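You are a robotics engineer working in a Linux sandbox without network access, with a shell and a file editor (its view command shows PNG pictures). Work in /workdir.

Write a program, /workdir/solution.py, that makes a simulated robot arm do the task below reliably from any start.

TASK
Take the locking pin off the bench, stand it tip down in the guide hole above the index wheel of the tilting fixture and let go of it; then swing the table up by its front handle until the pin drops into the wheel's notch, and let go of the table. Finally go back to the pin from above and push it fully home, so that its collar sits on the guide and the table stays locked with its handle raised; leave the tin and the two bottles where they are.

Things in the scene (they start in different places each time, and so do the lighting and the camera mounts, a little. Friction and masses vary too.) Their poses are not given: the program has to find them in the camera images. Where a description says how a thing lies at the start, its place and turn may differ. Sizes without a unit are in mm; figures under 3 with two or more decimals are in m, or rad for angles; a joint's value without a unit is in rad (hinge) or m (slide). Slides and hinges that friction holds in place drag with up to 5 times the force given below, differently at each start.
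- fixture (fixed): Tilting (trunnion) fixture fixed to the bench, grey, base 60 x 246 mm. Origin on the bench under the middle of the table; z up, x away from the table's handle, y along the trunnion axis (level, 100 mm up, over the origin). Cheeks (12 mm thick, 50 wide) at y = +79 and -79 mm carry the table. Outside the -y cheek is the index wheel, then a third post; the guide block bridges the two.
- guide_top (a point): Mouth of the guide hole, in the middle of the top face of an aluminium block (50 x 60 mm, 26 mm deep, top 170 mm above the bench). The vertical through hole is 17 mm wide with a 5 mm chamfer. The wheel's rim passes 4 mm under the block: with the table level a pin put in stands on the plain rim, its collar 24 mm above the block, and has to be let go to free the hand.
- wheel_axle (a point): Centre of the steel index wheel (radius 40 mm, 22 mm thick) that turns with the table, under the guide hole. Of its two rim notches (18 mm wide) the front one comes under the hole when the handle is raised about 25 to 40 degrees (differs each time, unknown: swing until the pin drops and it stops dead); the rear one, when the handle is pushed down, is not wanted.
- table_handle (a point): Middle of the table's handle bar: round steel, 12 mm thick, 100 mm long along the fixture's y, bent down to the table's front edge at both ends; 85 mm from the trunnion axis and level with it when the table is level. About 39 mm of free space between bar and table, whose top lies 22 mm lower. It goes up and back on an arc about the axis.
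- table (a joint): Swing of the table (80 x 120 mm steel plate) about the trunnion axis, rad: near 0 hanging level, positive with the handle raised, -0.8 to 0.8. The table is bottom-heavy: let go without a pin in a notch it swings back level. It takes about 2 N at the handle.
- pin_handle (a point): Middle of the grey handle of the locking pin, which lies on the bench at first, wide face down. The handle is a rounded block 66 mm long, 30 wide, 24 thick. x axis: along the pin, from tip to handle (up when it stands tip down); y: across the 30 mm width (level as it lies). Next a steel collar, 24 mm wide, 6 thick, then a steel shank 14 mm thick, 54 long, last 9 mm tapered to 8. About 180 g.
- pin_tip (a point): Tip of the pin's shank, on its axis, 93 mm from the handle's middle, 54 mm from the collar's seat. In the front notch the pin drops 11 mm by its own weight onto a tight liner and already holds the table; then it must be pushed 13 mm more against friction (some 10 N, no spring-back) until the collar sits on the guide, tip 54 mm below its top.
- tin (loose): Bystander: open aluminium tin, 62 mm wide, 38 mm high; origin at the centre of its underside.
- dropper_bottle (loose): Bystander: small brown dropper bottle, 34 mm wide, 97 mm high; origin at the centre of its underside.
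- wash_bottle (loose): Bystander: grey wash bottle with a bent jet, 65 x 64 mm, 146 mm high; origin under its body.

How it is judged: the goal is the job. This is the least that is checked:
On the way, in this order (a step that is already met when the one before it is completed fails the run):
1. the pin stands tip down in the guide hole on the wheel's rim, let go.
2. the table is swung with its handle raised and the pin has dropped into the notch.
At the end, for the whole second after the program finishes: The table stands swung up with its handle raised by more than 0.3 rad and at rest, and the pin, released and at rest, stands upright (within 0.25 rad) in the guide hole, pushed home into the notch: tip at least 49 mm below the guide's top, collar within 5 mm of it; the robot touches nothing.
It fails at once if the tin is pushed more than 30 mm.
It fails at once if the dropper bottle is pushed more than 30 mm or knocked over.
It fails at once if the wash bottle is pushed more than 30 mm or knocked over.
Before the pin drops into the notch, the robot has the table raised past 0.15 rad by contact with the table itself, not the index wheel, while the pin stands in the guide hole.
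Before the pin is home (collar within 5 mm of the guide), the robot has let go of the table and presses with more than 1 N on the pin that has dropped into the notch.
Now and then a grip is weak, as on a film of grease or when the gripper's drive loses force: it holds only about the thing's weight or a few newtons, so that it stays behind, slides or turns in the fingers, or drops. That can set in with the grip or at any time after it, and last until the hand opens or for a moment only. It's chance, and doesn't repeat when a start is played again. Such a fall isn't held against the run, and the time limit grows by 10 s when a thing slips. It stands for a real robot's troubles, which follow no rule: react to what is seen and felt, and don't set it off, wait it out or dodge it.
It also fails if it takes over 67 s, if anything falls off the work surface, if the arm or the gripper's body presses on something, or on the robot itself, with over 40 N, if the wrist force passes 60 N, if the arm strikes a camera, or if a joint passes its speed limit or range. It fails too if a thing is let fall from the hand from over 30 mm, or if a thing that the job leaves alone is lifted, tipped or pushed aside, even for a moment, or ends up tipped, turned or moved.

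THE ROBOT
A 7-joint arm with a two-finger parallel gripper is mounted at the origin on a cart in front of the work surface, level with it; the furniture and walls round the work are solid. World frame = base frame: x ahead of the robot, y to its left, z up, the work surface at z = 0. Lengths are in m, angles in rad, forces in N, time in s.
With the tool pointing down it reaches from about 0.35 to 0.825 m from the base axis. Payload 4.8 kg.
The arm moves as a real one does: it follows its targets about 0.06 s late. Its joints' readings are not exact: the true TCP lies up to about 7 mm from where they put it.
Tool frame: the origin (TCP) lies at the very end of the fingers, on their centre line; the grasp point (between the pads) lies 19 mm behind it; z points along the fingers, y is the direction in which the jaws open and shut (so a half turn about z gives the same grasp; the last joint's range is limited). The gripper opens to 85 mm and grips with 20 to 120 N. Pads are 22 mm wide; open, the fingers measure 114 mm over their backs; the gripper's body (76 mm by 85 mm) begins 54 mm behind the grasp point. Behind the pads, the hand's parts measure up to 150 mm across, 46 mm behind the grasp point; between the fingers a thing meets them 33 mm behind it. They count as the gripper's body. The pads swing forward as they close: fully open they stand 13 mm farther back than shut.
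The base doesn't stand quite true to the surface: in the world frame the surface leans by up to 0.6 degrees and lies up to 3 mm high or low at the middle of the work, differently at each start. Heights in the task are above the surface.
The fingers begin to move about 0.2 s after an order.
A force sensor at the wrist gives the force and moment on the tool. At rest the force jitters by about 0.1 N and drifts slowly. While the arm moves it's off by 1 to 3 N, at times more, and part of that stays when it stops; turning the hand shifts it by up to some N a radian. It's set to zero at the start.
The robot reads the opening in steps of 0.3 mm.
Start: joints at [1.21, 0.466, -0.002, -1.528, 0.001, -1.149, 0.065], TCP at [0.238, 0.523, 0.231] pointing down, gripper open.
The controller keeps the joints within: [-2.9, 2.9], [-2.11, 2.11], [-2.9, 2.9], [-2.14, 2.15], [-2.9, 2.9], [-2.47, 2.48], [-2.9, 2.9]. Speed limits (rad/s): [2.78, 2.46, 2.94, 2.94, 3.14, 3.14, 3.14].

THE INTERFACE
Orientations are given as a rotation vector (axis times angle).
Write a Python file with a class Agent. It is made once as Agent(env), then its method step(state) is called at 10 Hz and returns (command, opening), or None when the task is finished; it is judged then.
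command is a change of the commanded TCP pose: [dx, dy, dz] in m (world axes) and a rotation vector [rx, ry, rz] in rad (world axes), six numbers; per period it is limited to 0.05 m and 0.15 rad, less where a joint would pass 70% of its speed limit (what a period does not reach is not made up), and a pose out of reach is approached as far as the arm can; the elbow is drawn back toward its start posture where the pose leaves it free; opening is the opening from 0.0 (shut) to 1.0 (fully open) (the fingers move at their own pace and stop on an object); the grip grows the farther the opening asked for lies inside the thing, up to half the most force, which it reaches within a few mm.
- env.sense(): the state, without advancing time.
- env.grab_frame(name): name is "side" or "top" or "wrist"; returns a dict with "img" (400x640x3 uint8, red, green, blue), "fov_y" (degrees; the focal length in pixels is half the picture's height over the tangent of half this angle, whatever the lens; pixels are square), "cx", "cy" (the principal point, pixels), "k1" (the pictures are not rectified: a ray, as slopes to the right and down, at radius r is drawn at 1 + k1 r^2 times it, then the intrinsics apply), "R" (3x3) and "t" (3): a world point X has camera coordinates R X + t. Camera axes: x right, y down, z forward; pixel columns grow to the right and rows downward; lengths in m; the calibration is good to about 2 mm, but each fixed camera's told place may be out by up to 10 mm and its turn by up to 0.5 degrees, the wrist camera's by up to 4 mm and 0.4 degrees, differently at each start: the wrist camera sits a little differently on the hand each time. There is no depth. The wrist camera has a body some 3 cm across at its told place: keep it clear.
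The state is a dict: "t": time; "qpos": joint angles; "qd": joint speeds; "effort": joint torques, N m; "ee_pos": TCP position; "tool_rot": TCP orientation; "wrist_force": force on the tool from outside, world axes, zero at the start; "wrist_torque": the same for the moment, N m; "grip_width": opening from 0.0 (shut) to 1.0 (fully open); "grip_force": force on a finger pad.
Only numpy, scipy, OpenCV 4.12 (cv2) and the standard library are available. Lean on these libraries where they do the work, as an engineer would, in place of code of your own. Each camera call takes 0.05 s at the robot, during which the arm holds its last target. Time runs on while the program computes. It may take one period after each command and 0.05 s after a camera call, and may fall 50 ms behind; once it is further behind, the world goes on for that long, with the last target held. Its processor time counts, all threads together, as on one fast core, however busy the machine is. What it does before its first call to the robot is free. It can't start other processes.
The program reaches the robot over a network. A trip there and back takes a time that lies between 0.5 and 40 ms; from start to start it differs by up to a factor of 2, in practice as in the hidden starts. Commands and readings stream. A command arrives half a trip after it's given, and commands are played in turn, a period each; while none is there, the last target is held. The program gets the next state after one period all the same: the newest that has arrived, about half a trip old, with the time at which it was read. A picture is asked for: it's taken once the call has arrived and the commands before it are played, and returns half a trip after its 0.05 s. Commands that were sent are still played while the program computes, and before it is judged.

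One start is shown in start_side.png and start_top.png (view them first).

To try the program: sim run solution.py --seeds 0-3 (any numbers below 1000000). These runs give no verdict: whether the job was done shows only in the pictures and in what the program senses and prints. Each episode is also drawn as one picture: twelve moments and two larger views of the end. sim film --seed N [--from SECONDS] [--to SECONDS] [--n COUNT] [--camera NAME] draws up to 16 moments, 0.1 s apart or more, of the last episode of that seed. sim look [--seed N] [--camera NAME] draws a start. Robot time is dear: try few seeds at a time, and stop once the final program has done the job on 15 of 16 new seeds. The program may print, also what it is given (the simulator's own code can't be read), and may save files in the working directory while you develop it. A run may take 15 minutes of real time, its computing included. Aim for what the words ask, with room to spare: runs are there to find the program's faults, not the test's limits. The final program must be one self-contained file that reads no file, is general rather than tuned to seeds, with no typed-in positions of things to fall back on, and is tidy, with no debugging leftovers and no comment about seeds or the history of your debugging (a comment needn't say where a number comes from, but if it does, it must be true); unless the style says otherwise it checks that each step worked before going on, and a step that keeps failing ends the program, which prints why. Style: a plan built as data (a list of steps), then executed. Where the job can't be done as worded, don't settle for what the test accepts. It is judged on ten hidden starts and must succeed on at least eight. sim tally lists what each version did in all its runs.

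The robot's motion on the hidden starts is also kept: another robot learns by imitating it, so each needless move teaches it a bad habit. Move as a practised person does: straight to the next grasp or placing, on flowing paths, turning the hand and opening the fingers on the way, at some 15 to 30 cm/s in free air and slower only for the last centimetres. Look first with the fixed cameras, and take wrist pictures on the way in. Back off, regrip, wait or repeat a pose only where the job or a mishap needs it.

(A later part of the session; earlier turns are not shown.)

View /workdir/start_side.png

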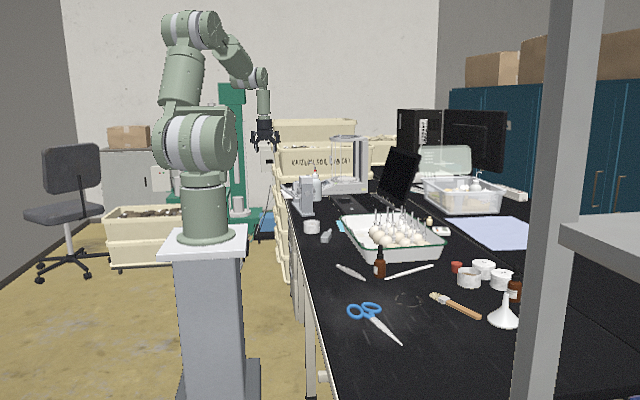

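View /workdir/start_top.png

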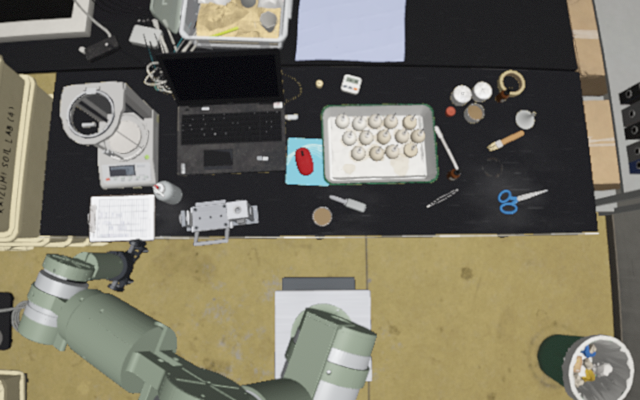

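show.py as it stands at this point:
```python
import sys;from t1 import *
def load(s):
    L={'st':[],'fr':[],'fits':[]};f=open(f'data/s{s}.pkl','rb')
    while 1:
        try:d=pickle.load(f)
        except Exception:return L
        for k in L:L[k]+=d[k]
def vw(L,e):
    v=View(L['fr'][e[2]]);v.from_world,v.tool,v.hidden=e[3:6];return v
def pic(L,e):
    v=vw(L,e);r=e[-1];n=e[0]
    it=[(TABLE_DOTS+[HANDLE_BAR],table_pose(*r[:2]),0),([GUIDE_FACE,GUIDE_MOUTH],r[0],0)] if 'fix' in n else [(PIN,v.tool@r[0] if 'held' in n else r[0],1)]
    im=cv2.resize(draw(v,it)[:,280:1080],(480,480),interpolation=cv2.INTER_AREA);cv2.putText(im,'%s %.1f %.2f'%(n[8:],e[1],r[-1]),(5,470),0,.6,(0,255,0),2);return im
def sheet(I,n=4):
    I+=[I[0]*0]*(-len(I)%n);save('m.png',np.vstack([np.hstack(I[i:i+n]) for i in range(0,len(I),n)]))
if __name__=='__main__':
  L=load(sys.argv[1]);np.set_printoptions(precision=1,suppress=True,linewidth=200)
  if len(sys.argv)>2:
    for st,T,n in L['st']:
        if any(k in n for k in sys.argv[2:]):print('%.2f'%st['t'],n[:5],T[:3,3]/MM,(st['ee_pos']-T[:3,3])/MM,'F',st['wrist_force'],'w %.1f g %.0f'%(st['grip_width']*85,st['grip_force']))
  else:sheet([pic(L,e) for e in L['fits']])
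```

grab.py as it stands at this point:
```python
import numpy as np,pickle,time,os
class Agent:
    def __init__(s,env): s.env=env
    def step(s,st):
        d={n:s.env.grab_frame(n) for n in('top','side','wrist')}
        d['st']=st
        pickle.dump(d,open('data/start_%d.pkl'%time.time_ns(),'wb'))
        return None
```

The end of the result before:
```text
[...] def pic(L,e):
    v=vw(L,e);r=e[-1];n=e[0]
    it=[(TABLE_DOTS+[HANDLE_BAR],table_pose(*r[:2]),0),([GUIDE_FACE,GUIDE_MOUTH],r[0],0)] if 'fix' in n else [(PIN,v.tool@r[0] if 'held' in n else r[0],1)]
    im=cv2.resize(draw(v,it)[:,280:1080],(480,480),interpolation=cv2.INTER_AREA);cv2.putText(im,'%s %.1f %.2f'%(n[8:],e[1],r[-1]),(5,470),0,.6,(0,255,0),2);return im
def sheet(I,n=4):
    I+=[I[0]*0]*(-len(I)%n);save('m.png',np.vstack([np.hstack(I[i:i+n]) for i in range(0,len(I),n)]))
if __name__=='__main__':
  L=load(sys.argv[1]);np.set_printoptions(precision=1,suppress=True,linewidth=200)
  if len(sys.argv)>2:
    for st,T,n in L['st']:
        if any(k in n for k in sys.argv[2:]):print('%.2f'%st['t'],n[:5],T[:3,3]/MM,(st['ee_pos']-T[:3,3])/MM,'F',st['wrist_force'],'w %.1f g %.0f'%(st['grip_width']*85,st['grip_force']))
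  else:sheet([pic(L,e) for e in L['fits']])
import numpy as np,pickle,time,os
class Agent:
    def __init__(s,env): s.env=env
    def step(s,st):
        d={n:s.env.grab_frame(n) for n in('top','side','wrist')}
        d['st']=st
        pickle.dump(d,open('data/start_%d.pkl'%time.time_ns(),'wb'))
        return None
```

```bash
cd /workdir && cat > d1.py <<'E'
from show import *
I=[]
for s in (1007,1013):
    L=load(s);v=View(L['fr'][0])
    T,sc=spot_pin(v);print(s,T[:3,3],heading(T)/DEG,sc)
    T2,sc=spot_pin(v,((0.28,-0.6),(0.7,0.05)));print(s,T2[:3,3],heading(T2)/DEG,sc)
    p,c=v.plan(*WORK_AREA,0.012,1.5*MM)
    I.append(np.hstack([c,np.dstack([greyness(c)*255]*3)]).astype(np.uint8))
save('m.png',np.vstack(I))
E
python3 d1.py; ls data | head -100
```

View /workdir/m.png

```text
1007 [0.322 0.597 0.012] 90.0 0.5827964544296265
1007 [ 0.571 -0.477  0.012] -156.0 0.5749304294586182
1013 [0.394 0.351 0.012] 90.0 0.5861942768096924
1013 [ 0.466 -0.237  0.012] -90.00000000000001 0.526272714138031
OB.pkl
s0.pkl
s1.pkl
s10.pkl
s1007.pkl
s1013.pkl
s11.pkl
s12.pkl
s13.pkl
s14.pkl
s15.pkl
s16.pkl
s17.pkl
s18.pkl
s19.pkl
s2.pkl
s20.pkl
s21.pkl
s22.pkl
s23.pkl
s24.pkl
s25.pkl
s26.pkl
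s27.pkl
s28.pkl
s29.pkl
s3.pkl
s30.pkl
s31.pkl
s32.pkl
s4.pkl
s5.pkl
s6.pkl
s7.pkl
s8.pkl
s9.pkl
start_1799216260500593578.pkl
start_1799216261193574150.pkl
start_1799216561359099711.pkl
start_1799216561382538376.pkl
start_1799216561385301450.pkl
start_1799216561507709273.pkl
start_1799216563330113728.pkl
start_1799216564737326135.pkl
start_1799216564789003332.pkl
start_1799216564934155628.pkl
start_1799216566558300519.pkl
start_1799216567897392584.pkl
start_1799216568079110125.pkl
start_1799216568133055115.pkl
start_1799216569939934118.pkl
start_1799216571232850614.pkl
start_1799216571241945028.pkl
start_1799216571315279337.pkl
start_1799216572952539137.pkl
start_1799216574234628927.pkl
start_1799216574321120796.pkl
start_1799216574410280239.pkl
start_1799216575751768468.pkl
start_1799216576748672383.pkl
survey.pkl
survey2.pkl
```

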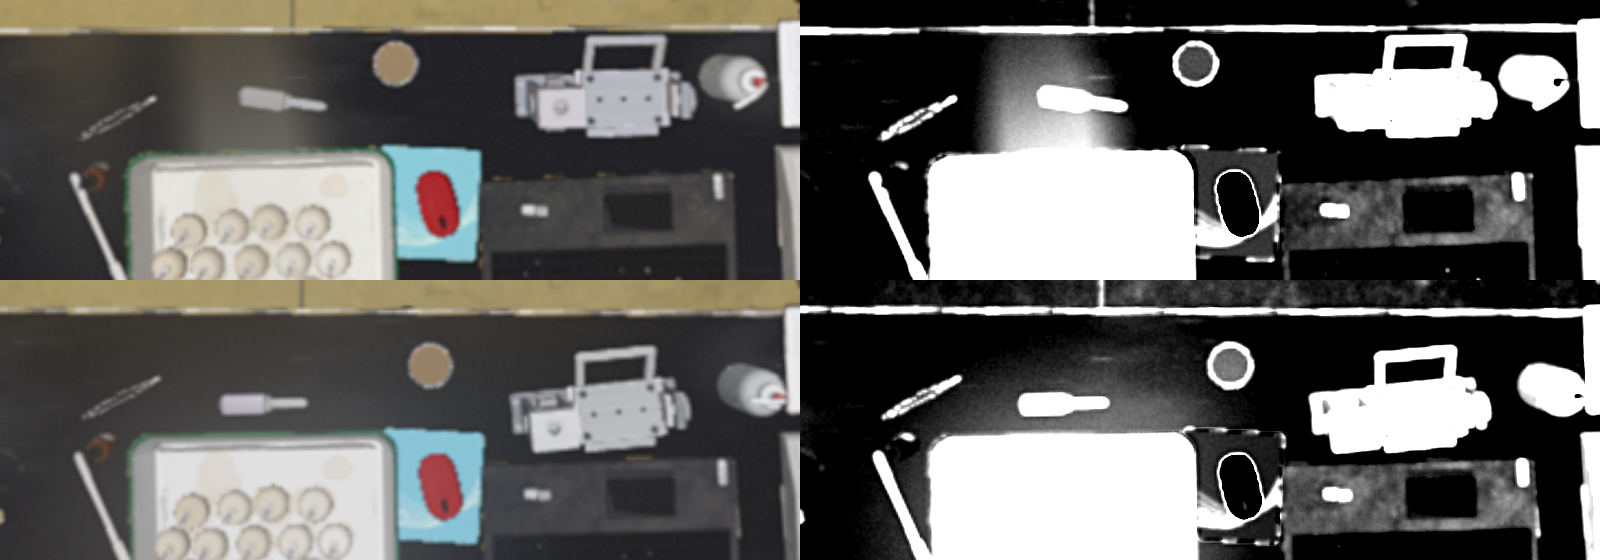

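```bash
cd /workdir && sim run grab.py --seeds 100-159 > /dev/null; ls data/start_* | wc -l; cat > d2.py <<'E'
from show import *
import glob
F=[pickle.load(open(f,'rb'))['top'] for f in sorted(glob.glob('data/start_*'))]+[load(s)['fr'][0] for s in (1007,1013)]
if __name__=='__main__':
  R=[]
  for i,f in enumerate(F):
    v=View(f);p,c=v.plan((0.3,-0.6),(0.56,0.6),0.012,3*MM)
    bg=cv2.morphologyEx(c.min(-1),cv2.MORPH_OPEN,np.ones((15,15)))
    R.append((np.percentile(bg[15:58,60:190],98),i,c.astype(np.uint8)))
  R.sort(key=lambda r:-r[0]);print([(r[1],int(r[0])) for r in R])
  sheet([r[2] for r in R[:40]])
E
python3 d2.py
```

View /workdir/m.png

```text
84
[(82, 106), (28, 101), (43, 97), (44, 96), (8, 94), (48, 90), (84, 86), (40, 82), (13, 80), (57, 79), (25, 78), (46, 76), (61, 70), (85, 69), (75, 69), (49, 68), (68, 66), (16, 65), (58, 64), (45, 63), (27, 62), (20, 59), (60, 59), (6, 59), (10, 58), (21, 57), (51, 56), (78, 55), (67, 54), (79, 53), (71, 53), (62, 53), (17, 53), (66, 53), (59, 51), (37, 50), (19, 50), (81, 46), (47, 44), (1, 43), (52, 43), (14, 42), (42, 42), (38, 41), (4, 41), (2, 41), (65, 41), (50, 41), (80, 40), (29, 40), (23, 40), (15, 39), (18, 39), (31, 39), (30, 39), (12, 39), (83, 39), (41, 39), (26, 39), (74, 38), (0, 38), (77, 38), (9, 38), (63, 38), (56, 38), (33, 37), (55, 37), (5, 36), (32, 36), (24, 36), (7, 36), (36, 36), (70, 36), (22, 35), (53, 35), (34, 35), (3, 35), (73, 35), (11, 34), (72, 34), (39, 34), (54, 34), (35, 34), (76, 33), (64, 33), (69, 32)]
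```

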